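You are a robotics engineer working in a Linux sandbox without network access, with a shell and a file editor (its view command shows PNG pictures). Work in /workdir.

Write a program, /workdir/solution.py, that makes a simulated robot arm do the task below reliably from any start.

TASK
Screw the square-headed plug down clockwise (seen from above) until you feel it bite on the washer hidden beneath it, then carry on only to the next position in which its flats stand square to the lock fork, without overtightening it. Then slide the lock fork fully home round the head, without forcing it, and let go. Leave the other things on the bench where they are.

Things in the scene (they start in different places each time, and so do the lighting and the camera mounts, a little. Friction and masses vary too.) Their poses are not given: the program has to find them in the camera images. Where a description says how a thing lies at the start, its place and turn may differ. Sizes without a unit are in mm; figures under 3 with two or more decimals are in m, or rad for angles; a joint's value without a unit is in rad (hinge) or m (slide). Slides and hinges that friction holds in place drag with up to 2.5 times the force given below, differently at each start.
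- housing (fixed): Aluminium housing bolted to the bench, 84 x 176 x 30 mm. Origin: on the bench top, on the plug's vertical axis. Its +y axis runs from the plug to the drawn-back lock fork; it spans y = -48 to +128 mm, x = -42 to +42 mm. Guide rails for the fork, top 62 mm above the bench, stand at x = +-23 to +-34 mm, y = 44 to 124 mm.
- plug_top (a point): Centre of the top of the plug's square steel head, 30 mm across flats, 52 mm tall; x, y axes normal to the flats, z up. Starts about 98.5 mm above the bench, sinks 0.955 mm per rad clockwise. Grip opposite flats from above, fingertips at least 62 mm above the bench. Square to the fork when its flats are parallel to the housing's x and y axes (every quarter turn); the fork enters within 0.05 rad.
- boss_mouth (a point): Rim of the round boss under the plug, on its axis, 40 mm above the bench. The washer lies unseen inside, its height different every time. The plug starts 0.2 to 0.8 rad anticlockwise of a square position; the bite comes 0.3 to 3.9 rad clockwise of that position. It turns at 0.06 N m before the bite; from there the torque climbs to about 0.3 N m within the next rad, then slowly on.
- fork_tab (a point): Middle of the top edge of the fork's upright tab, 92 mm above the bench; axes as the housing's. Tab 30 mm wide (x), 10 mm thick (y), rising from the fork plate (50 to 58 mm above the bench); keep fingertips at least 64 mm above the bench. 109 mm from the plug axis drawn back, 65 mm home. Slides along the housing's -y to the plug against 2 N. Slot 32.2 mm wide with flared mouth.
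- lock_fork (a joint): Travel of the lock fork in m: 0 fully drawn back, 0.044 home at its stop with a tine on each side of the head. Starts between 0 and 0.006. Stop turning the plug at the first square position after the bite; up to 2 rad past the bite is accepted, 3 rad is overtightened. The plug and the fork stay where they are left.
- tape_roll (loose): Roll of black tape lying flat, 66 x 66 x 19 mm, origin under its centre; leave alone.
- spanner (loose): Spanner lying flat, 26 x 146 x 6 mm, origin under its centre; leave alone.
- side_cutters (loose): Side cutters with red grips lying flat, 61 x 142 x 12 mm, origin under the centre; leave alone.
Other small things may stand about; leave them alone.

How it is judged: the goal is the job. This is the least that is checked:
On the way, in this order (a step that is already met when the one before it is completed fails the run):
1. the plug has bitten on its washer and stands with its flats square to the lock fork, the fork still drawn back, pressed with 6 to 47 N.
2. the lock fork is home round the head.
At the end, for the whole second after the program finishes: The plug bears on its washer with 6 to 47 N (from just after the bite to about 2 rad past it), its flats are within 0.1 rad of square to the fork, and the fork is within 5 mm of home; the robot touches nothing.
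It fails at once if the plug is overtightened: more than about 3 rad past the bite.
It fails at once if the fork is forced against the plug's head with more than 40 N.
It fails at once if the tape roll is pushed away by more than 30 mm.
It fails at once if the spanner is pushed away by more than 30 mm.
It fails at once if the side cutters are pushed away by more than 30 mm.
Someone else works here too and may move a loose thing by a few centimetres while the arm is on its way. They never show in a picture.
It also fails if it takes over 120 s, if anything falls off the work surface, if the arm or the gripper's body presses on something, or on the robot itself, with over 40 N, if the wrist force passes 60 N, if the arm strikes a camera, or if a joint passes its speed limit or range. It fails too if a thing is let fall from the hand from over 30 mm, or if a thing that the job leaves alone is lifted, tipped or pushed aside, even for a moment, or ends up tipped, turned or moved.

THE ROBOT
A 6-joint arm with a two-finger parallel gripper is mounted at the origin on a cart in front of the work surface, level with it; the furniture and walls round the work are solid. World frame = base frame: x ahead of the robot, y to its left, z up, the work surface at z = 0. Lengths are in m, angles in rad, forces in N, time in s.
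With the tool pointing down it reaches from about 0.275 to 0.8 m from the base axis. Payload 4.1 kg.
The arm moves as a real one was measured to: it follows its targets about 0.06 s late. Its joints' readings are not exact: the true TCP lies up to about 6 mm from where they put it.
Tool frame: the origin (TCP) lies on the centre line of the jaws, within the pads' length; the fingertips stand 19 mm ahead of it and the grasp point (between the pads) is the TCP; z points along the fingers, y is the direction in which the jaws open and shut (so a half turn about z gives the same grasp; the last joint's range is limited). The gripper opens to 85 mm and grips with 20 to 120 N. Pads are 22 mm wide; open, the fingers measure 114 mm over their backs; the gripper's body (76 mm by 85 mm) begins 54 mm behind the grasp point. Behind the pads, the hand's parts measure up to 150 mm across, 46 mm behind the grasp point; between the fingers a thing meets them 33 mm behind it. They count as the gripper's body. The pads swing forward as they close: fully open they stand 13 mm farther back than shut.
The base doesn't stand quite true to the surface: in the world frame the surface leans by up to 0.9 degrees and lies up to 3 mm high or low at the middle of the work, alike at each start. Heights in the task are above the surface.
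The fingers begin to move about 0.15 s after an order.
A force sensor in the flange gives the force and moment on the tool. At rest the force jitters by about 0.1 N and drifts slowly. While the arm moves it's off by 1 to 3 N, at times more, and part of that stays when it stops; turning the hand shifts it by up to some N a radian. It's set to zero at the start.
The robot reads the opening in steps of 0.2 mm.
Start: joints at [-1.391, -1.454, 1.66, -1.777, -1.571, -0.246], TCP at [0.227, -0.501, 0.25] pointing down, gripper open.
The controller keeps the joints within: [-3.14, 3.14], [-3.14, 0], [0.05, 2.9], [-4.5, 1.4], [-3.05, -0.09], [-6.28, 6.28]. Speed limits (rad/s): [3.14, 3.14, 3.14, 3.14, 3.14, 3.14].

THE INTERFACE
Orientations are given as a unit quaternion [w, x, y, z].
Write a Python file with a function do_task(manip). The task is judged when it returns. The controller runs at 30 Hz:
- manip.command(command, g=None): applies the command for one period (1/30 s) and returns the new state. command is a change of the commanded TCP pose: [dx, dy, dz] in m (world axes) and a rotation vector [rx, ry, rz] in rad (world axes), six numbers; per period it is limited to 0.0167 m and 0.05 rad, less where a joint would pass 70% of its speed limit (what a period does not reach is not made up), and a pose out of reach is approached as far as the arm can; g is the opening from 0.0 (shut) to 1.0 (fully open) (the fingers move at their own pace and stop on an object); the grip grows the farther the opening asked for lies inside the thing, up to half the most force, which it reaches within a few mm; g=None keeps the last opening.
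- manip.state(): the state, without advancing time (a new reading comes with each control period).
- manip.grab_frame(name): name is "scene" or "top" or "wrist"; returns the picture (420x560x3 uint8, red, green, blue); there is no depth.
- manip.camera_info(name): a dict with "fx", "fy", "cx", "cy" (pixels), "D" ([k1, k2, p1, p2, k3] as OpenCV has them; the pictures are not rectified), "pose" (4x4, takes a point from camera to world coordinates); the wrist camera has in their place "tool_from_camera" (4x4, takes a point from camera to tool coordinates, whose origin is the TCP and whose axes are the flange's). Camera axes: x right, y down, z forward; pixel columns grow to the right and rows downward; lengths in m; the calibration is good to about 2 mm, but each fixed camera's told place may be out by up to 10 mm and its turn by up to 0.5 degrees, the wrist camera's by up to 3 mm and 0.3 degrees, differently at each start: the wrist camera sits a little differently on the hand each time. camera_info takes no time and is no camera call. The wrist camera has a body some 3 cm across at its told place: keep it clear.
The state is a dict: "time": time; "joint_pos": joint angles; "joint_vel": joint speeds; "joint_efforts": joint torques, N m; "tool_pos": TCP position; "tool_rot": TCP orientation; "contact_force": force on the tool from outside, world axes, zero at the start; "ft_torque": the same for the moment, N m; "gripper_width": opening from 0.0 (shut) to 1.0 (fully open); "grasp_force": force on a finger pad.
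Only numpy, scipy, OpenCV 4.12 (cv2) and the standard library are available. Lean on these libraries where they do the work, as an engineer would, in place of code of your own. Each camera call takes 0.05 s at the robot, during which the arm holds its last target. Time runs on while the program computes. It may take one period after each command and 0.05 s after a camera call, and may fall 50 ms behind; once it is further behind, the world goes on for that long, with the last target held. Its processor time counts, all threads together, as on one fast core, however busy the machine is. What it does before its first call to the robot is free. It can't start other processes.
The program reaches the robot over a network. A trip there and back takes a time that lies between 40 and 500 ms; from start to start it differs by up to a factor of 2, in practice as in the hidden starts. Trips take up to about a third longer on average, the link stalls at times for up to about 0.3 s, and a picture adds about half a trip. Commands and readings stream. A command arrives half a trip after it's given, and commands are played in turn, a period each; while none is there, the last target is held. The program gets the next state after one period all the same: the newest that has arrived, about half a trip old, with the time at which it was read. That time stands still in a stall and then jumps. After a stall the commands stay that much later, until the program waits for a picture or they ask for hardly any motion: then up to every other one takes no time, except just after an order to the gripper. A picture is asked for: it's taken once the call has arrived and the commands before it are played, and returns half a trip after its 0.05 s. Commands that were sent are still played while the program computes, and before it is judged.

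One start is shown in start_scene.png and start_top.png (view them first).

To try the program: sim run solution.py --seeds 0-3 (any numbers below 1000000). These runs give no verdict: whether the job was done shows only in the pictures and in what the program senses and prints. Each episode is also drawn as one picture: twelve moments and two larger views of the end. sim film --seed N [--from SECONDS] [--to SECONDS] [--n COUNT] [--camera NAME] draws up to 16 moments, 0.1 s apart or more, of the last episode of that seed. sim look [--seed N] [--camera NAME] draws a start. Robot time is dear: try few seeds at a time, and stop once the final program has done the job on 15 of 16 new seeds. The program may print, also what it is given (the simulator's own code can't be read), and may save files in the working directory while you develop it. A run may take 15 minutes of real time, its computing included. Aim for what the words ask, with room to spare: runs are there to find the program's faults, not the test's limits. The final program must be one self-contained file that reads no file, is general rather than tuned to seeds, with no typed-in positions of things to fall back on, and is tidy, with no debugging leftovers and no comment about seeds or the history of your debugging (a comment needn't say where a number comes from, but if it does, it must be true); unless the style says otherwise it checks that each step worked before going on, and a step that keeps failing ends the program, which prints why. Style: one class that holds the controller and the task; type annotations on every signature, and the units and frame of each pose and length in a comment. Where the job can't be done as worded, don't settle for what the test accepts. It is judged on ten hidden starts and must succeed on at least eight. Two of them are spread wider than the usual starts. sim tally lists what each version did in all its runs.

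View /workdir/start_scene.png

View /workdir/start_top.png

```bash
cd /workdir; ls -la; sim --help; sim run --help; sim look --help; sim film --help; nproc; python3 -V
```

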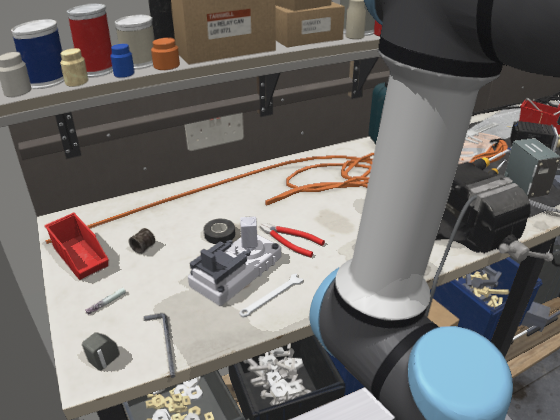

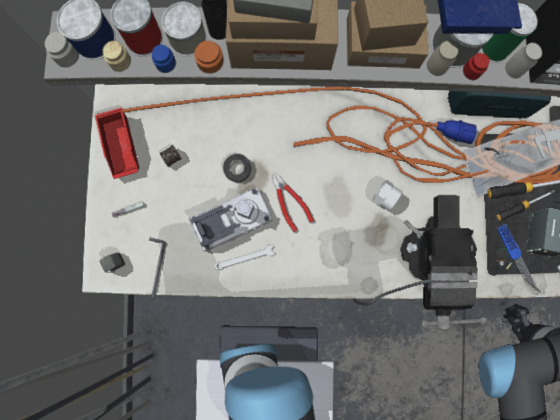

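```text
total 624
drwxr-xr-x  3 agent agent   4096 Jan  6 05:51 .
drwxr-xr-x 23 root  root    4096 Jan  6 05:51 ..
drwxr-xr-x  2 agent agent   4096 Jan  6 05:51 pics
-rw-r--r--  1 agent agent 309321 Jan  1  1970 start_scene.png
-rw-r--r--  1 agent agent 312349 Jan  1  1970 start_top.png
usage: sim [-h] {run,look,film,tally} ...

positional arguments:
  {run,look,film,tally}

options:
  -h, --help            show this help message and exit
usage: sim run [-h] [--seeds SEEDS] [--film] program

positional arguments:
  program

options:
  -h, --help     show this help message and exit
  --seeds SEEDS
  --film
usage: sim look [-h] [--seed SEED] [--camera CAMERA]

options:
  -h, --help       show this help message and exit
  --seed SEED
  --camera CAMERA
usage: sim film [-h] [--seed SEED] [--from START] [--to STOP] [--n N]
                [--camera CAMERA]

options:
  -h, --help       show this help message and exit
  --seed SEED
  --from START
  --to STOP
  --n N
  --camera CAMERA
4
Python 3.13.15
```

```bash
cd /workdir; for s in 1 2 3 4 5 6; do sim look --seed $s --camera top; done; sim look --seed 1 --camera wrist; sim look --seed 1; ls pics; sim tally
```

```text
picture: /workdir/pics/look_1.png
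picture: /workdir/pics/look_2.png
picture: /workdir/pics/look_3.png
picture: /workdir/pics/look_4.png
picture: /workdir/pics/look_5.png
picture: /workdir/pics/look_6.png
picture: /workdir/pics/look_7.png
picture: /workdir/pics/look_8.png
look_1.png
look_2.png
look_3.png
look_4.png
look_5.png
look_6.png
look_7.png
look_8.png
no runs yet
```

```bash
cd /workdir; python3 -c "
import cv2,numpy as np
im=[cv2.imread(f'pics/look_{i}.png') for i in range(1,9)]
print([i.shape for i in im])
cv2.imwrite('m.png',np.vstack([np.hstack(im[:3]),np.hstack(im[3:6])]))"
```

View /workdir/m.png

View /workdir/pics/look_7.png

```text
[(420, 560, 3), (420, 560, 3), (420, 560, 3), (420, 560, 3), (420, 560, 3), (420, 560, 3), (420, 560, 3), (420, 560, 3)]
```

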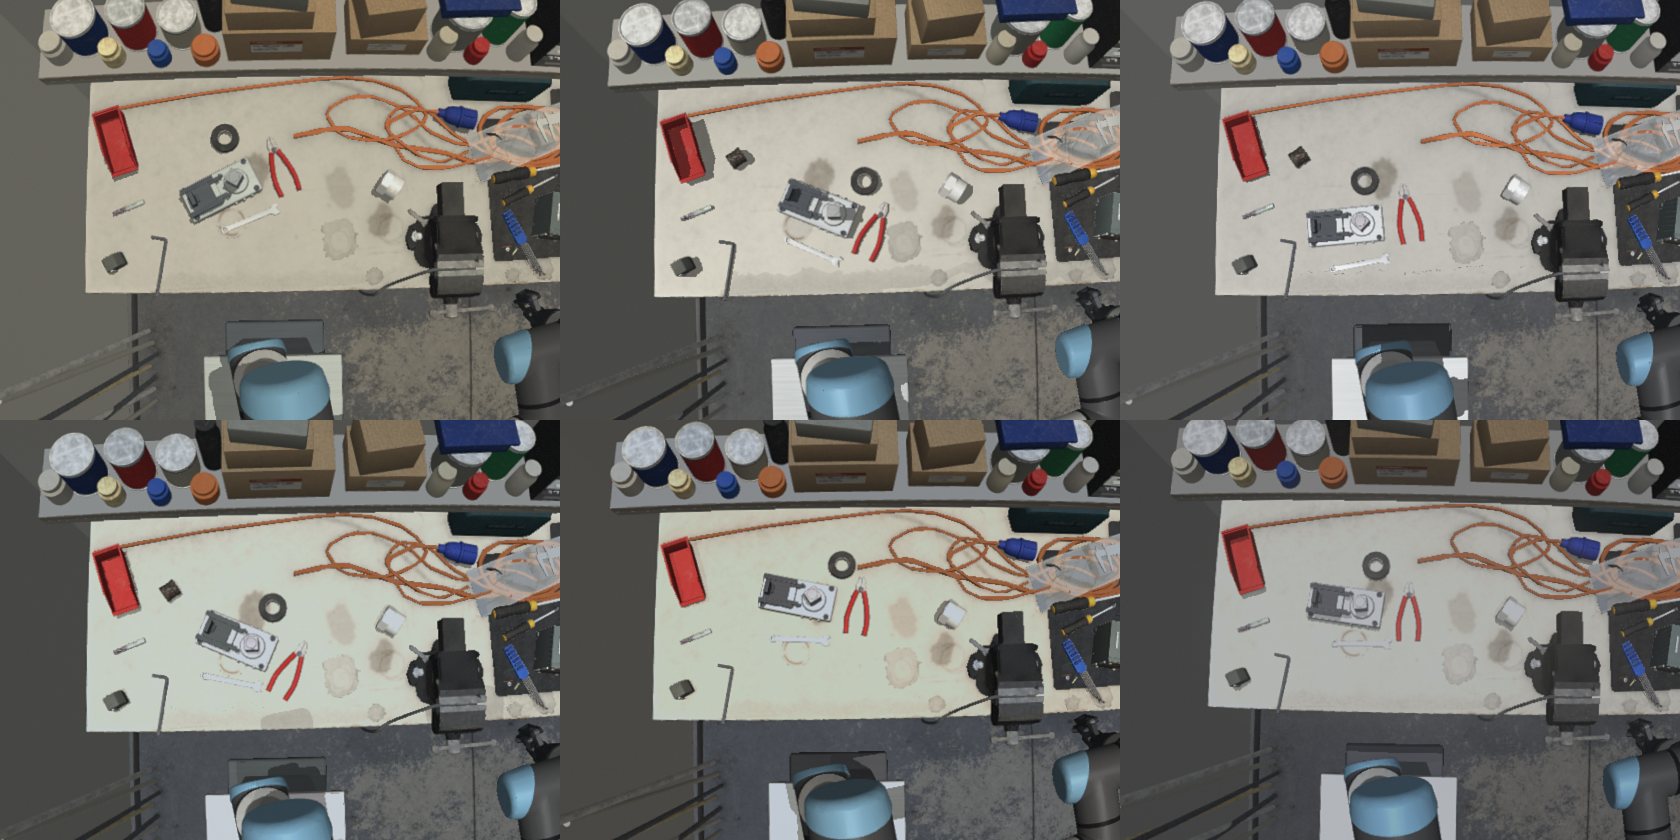

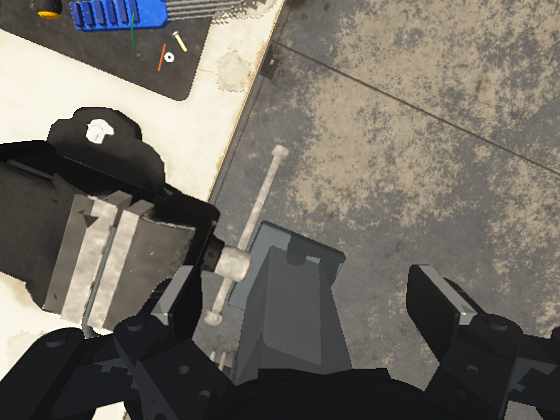

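```bash
cd /workdir; mkdir -p d; cat > probe0.py <<'E'
import numpy as np, pickle, time
def do_task(m):
    np.set_printoptions(precision=4,suppress=True)
    s=m.state(); print(s)
    info={n:m.camera_info(n) for n in ('scene','top','wrist')}
    print(info)
    fr={}
    for n in info:
        fr[n]=m.grab_frame(n); print(m.state()['time'])
    pickle.dump((s,info,fr),open('d/p0.pkl','wb'))
E
sim run probe0.py --seeds 1
```

```text
seed 1: ran (2.76 s)
  peaks (forces smoothed over 0.04 s; joint_speed as a share of its limit): {'wrist_N': 0.02, 'joint_speed': 0.0}
  printed:
    {'time': 0.0, 'joint_pos': array([-1.3911, -1.4535,  1.66  , -1.7773, -1.5708, -0.2461]), 'joint_vel': array([-0.0004,  0.0008, -0.0032,  0.0003,  0.0034,  0.0025]), 'joint_efforts': array([  0.2314, -28.0706, -22.6519,  -2.519 ,   0.0154,   0.0043]), 'tool_pos': array([ 0.2272, -0.5009,  0.2503]), 'tool_rot': array([-0.    ,  0.8405, -0.5417,  0.    ]), 'contact_force': array([0., 0., 0.]), 'ft_torque': array([0.0148, 0.0099, 0.0056]), 'grasp_force': 0.0, 'gripper_width': 1.0001405152224825}
    {'scene': {'fx': 505.54779750971784, 'fy': 505.54779750971784, 'cx': 270.7005964862198, 'cy': 209.59585034964556, 'D': array([-0.1597,  0.    ,  0.    ,  0.    ,  0.    ]), 'pose': array([[-0.4231, -0.5189,  0.7428, -0.2064],
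           [-0.9061,  0.2431, -0.3462,  0.3419],
           [-0.001 , -0.8195, -0.5731,  0.6465],
           [ 0.    ,  0.    ,  0.    ,  1.    ]])}, 'top': {'fx': 597.7863322736385, 'fy': 597.7863322736385, 'cx': 282.0551048920581, 'cy': 201.02565183712562, 'D': array([-0.2299,  0.    ,  0.    ,  0.    ,  0.    ]), 'pose': array([[-0.019 , -0.9931,  0.1159,  0.3382],
           [-0.9998,  0.0182, -0.0078, -0.0059],
           [ 0.0057, -0.1161, -0.9932,  1.378 ],
           [ 0.    ,  0.    ,  0.    ,  1.    ]])}, 'wrist': {'fx': 343.7963151385216, 'fy': 343.7963151385216, 'cx': 279.24285853536253, 'cy': 206.85361363561827, 'D': array([0.0098, 0.    , 0.    , 0.    , 0.    ]), 'tool_from_camera': array([[-0.0003, -0.9623, -0.2721,  0.069 ],
           [ 1.    , -0.0004,  0.0006, -0.0125],
           [-0.0007, -0.2721,  0.9623, -0.1231],
           [ 0.    ,  0.    ,  0.    ,  1.    ]])}}
    0.3333
    0.8083
    1.2667
1 run
```

```bash
cd /workdir; cat > t.py <<'E'
import pickle,cv2,numpy as np
s,info,fr=pickle.load(open('d/p0.pkl','rb'))
cv2.imwrite('m.png',np.hstack([cv2.resize(fr[n][...,::-1],None,fx=1.75,fy=1.75,interpolation=cv2.INTER_CUBIC) for n in('scene','top')]))
def ray(n,u,v):
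    i=info[n];K=np.array([[i['fx'],0,i['cx']],[0,i['fy'],i['cy']],[0,0,1]])
    p=cv2.undistortPoints(np.array([[[u,v]]],float),K,i['D'])[0,0]
    return i['pose'][:3,3],i['pose'][:3,:3]@[*p,1]
for u,v,z in[(235,179,.098),(88,292,0),(92,84,0),(300,78,0),(300,292,0),(300,70,.3),(300,70,.4)]:
    o,d=ray('top',u,v);print(u,v,o+d*(z-o[2])/d[2])
E
python3 t.py
```

View /workdir/m.png

```text
235 179 [0.53753182 0.08505075 0.098     ]
88 292 [0.29230414 0.44300347 0.        ]
92 84 [0.79704764 0.44460043 0.        ]
300 78 [ 0.79588846 -0.06558982  0.        ]
300 292 [ 0.28826306 -0.05395956  0.        ]
300 70 [ 0.71213677 -0.05300678  0.3       ]
300 70 [ 0.67744698 -0.04863988  0.4       ]
```

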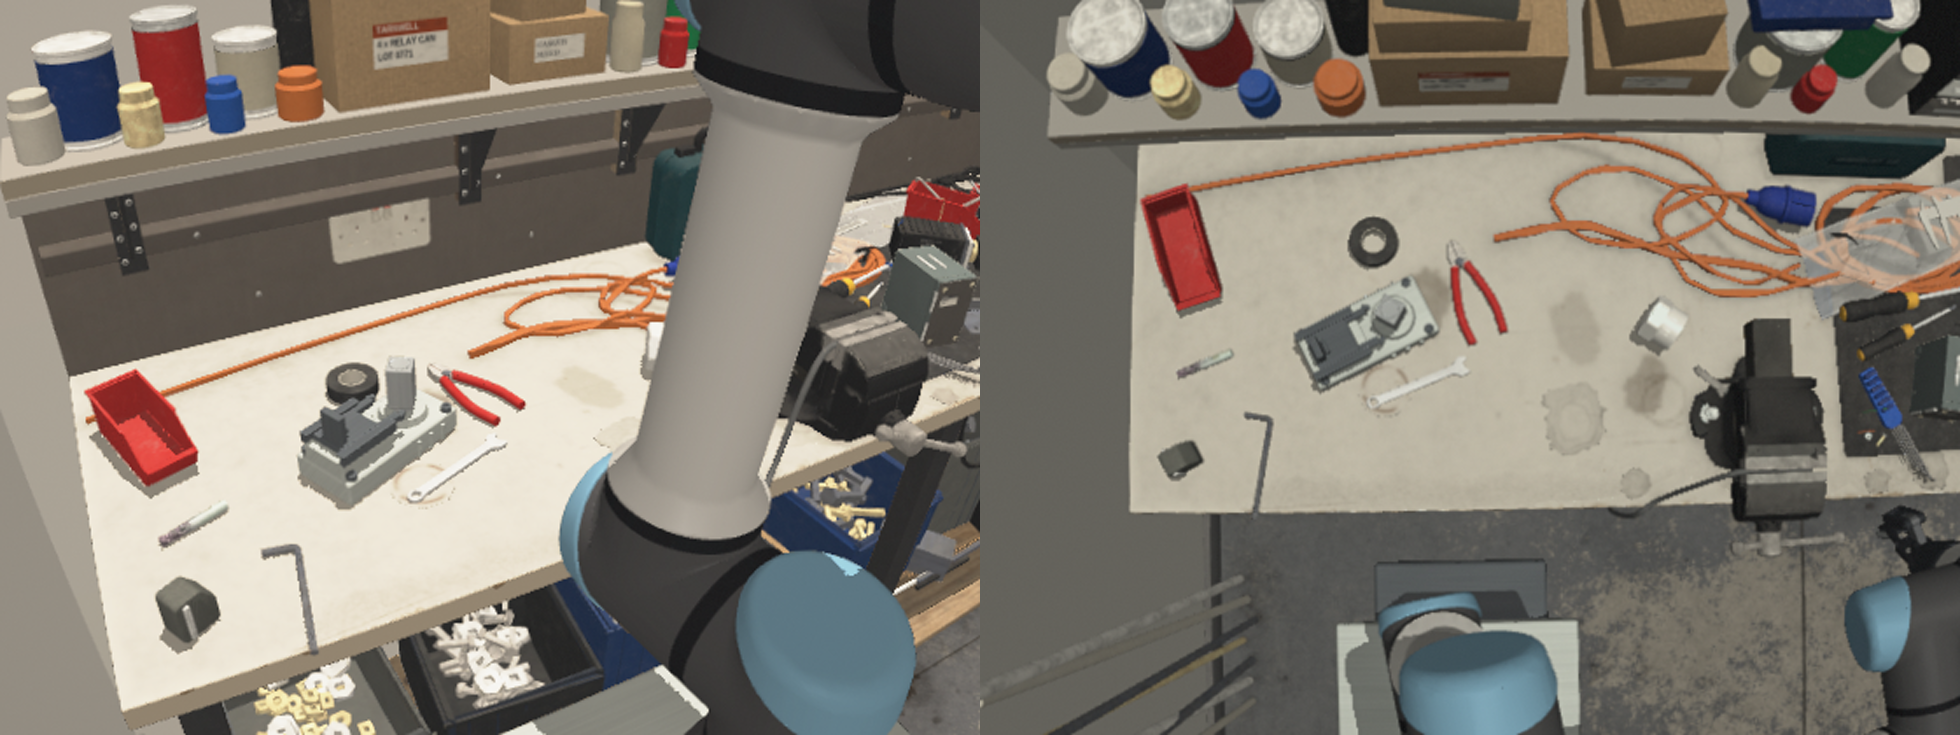

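```bash
cd /workdir; cat > probe1.py <<'E'
import numpy as np, pickle
from scipy.spatial.transform import Rotation as R
def do_task(m):
    np.set_printoptions(precision=4,suppress=True)
    s=m.state()
    info={n:m.camera_info(n) for n in ('scene','top','wrist')}
    q=s['tool_rot'];M=R.from_quat([*q[1:],q[0]]).as_matrix()
    cur=np.r_[s['tool_pos'],np.arctan2(M[1,0],M[0,0])]
    log=[]
    def go(t,v=.25,w=1.):
        nonlocal cur
        t=np.array(t);d=t-cur
        n=int(30*max(1.5*np.linalg.norm(d[:3])/v,1.5*abs(d[3])/w,.4))
        u=np.linspace(0,1,n+1);u=np.diff(3*u*u-2*u**3)
        for a in u: log.append(m.command([*(d[:3]*a),0,0,d[3]*a]))
        cur=t
    def wait(n):
        for _ in range(n): log.append(m.command(np.zeros(6)))
    views=[]
    P=np.array([.5375,.085]);h=.45
    go([.26,-.42,.30,cur[3]]);go([.45,-.1,.28,h-np.pi/2],.4)
    ey=np.array([-np.sin(h),np.cos(h)])
    for dy,z,yaw in[(.04,.2,-np.pi/2),(.04,.14,-np.pi/2),(.03,.14,-np.pi),(0.01,.14,-1.5*np.pi),(0.01,.2,-1.5*np.pi)]:
        go([*(P+ey*dy),z,h+yaw],w=1.4);wait(10)
        f=m.grab_frame('wrist');s=m.state();views.append((f,s));print(cur,s)
    pickle.dump((info,views,log),open('d/p1.pkl','wb'))
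E
sim run probe1.py --seeds 1; python3 -c "
import pickle,cv2,numpy as np
i,v,l=pickle.load(open('d/p1.pkl','rb'))
f=[cv2.resize(a[0][...,::-1],None,fx=1.75,fy=1.75,interpolation=cv2.INTER_CUBIC) for a in v]
cv2.imwrite('m.png',np.vstack([np.hstack(f[:2]),np.hstack(f[2:4])]))"
```

View /workdir/m.png

```text
seed 1: ran (13.08 s)
  peaks (forces smoothed over 0.04 s; joint_speed as a share of its limit): {'wrist_N': 2.03, 'joint_speed': 0.44}
  printed:
    [ 0.5201  0.121   0.2    -1.1208] {'time': 4.1417, 'joint_pos': array([-0.025 , -1.459 ,  1.7995, -1.9114, -1.5708,  1.0958]), 'joint_vel': array([ 0.0006,  0.0005,  0.0014,  0.0016,  0.0029, -0.0007]), 'joint_efforts': array([  0.0191, -26.7614, -21.9664,  -2.5305,   0.0028,   0.0017]), 'tool_pos': array([0.5201, 0.121 , 0.2   ]), 'tool_rot': array([-0.    ,  0.847 , -0.5315,  0.    ]), 'contact_force': array([-0.0141,  0.429 , -0.2331]), 'ft_torque': array([ 0.0086,  0.0046, -0.0071]), 'grasp_force': 0.0, 'gripper_width': 1.0001405152224825}
    [ 0.5201  0.121   0.14   -1.1208] {'time': 5.4083, 'joint_pos': array([-0.025 , -1.3992,  1.8975, -2.0691, -1.5708,  1.0958]), 'joint_vel': array([ 0.0005, -0.0004, -0.0008, -0.0013,  0.0009,  0.0002]), 'joint_efforts': array([  0.0253, -28.1147, -20.65  ,  -2.5309,   0.0085,  -0.0103]), 'tool_pos': array([0.5201, 0.121 , 0.14  ]), 'tool_rot': array([ 0.    ,  0.847 , -0.5315,  0.    ]), 'contact_force': array([ 0.1587, -0.0444,  0.2428]), 'ft_torque': array([-0.0051, -0.0083,  0.0057]), 'grasp_force': 0.0, 'gripper_width': 1.0001405152224825}
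    [ 0.5245  0.112   0.14   -2.6916] {'time': 7.9417, 'joint_pos': array([-0.0421, -1.3941,  1.8913, -2.068 , -1.5708,  2.6494]), 'joint_vel': array([ 0.0001, -0.0004,  0.0022,  0.0006,  0.003 , -0.0018]), 'joint_efforts': array([  0.0186, -28.3498, -20.662 ,  -2.5309,   0.0076,   0.0018]), 'tool_pos': array([0.5245, 0.112 , 0.14  ]), 'tool_rot': array([ 0.    , -0.2231,  0.9748,  0.    ]), 'contact_force': array([-6.2934,  1.1343, -0.0383]), 'ft_torque': array([ 0.0207,  0.0163, -0.0336]), 'grasp_force': 0.0, 'gripper_width': 1.0001405152224825}
    [ 0.5332  0.094   0.14   -4.2624] {'time': 10.425, 'joint_pos': array([-0.0756, -1.3826,  1.8773, -2.0655, -1.5708,  4.1868]), 'joint_vel': array([-0.0018, -0.0015, -0.0014, -0.0017,  0.0018,  0.0001]), 'joint_efforts': array([  0.0378, -28.8914, -20.6819,  -2.5244,   0.0148,   0.0056]), 'tool_pos': array([0.5331, 0.094 , 0.14  ]), 'tool_rot': array([0.    , 0.5315, 0.847 , 0.    ]), 'contact_force': array([-5.3235,  7.2942, -0.0354]), 'ft_torque': array([0.0203, 0.0333, 0.0626]), 'grasp_force': 0.0, 'gripper_width': 1.0001405152224825}
    [ 0.5332  0.094   0.2    -4.2624] {'time': 11.6417, 'joint_pos': array([-0.0756, -1.4416,  1.7799, -1.909 , -1.5708,  4.1868]), 'joint_vel': array([-0.0004, -0.0001,  0.0004,  0.0009,  0.0001, -0.0032]), 'joint_efforts': array([  0.0246, -27.5645, -21.9749,  -2.5222,   0.0005,  -0.0027]), 'tool_pos': array([0.5331, 0.094 , 0.2   ]), 'tool_rot': array([-0.    ,  0.5315,  0.8471, -0.    ]), 'contact_force': array([-5.0074,  6.9127, -0.1163]), 'ft_torque': array([0.0331, 0.0213, 0.0569]), 'grasp_force': 0.0, 'gripper_width': 1.0001405152224825}
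seed 1 drawn, picture: /workdir/pics/film_2_1.png
1 run
```

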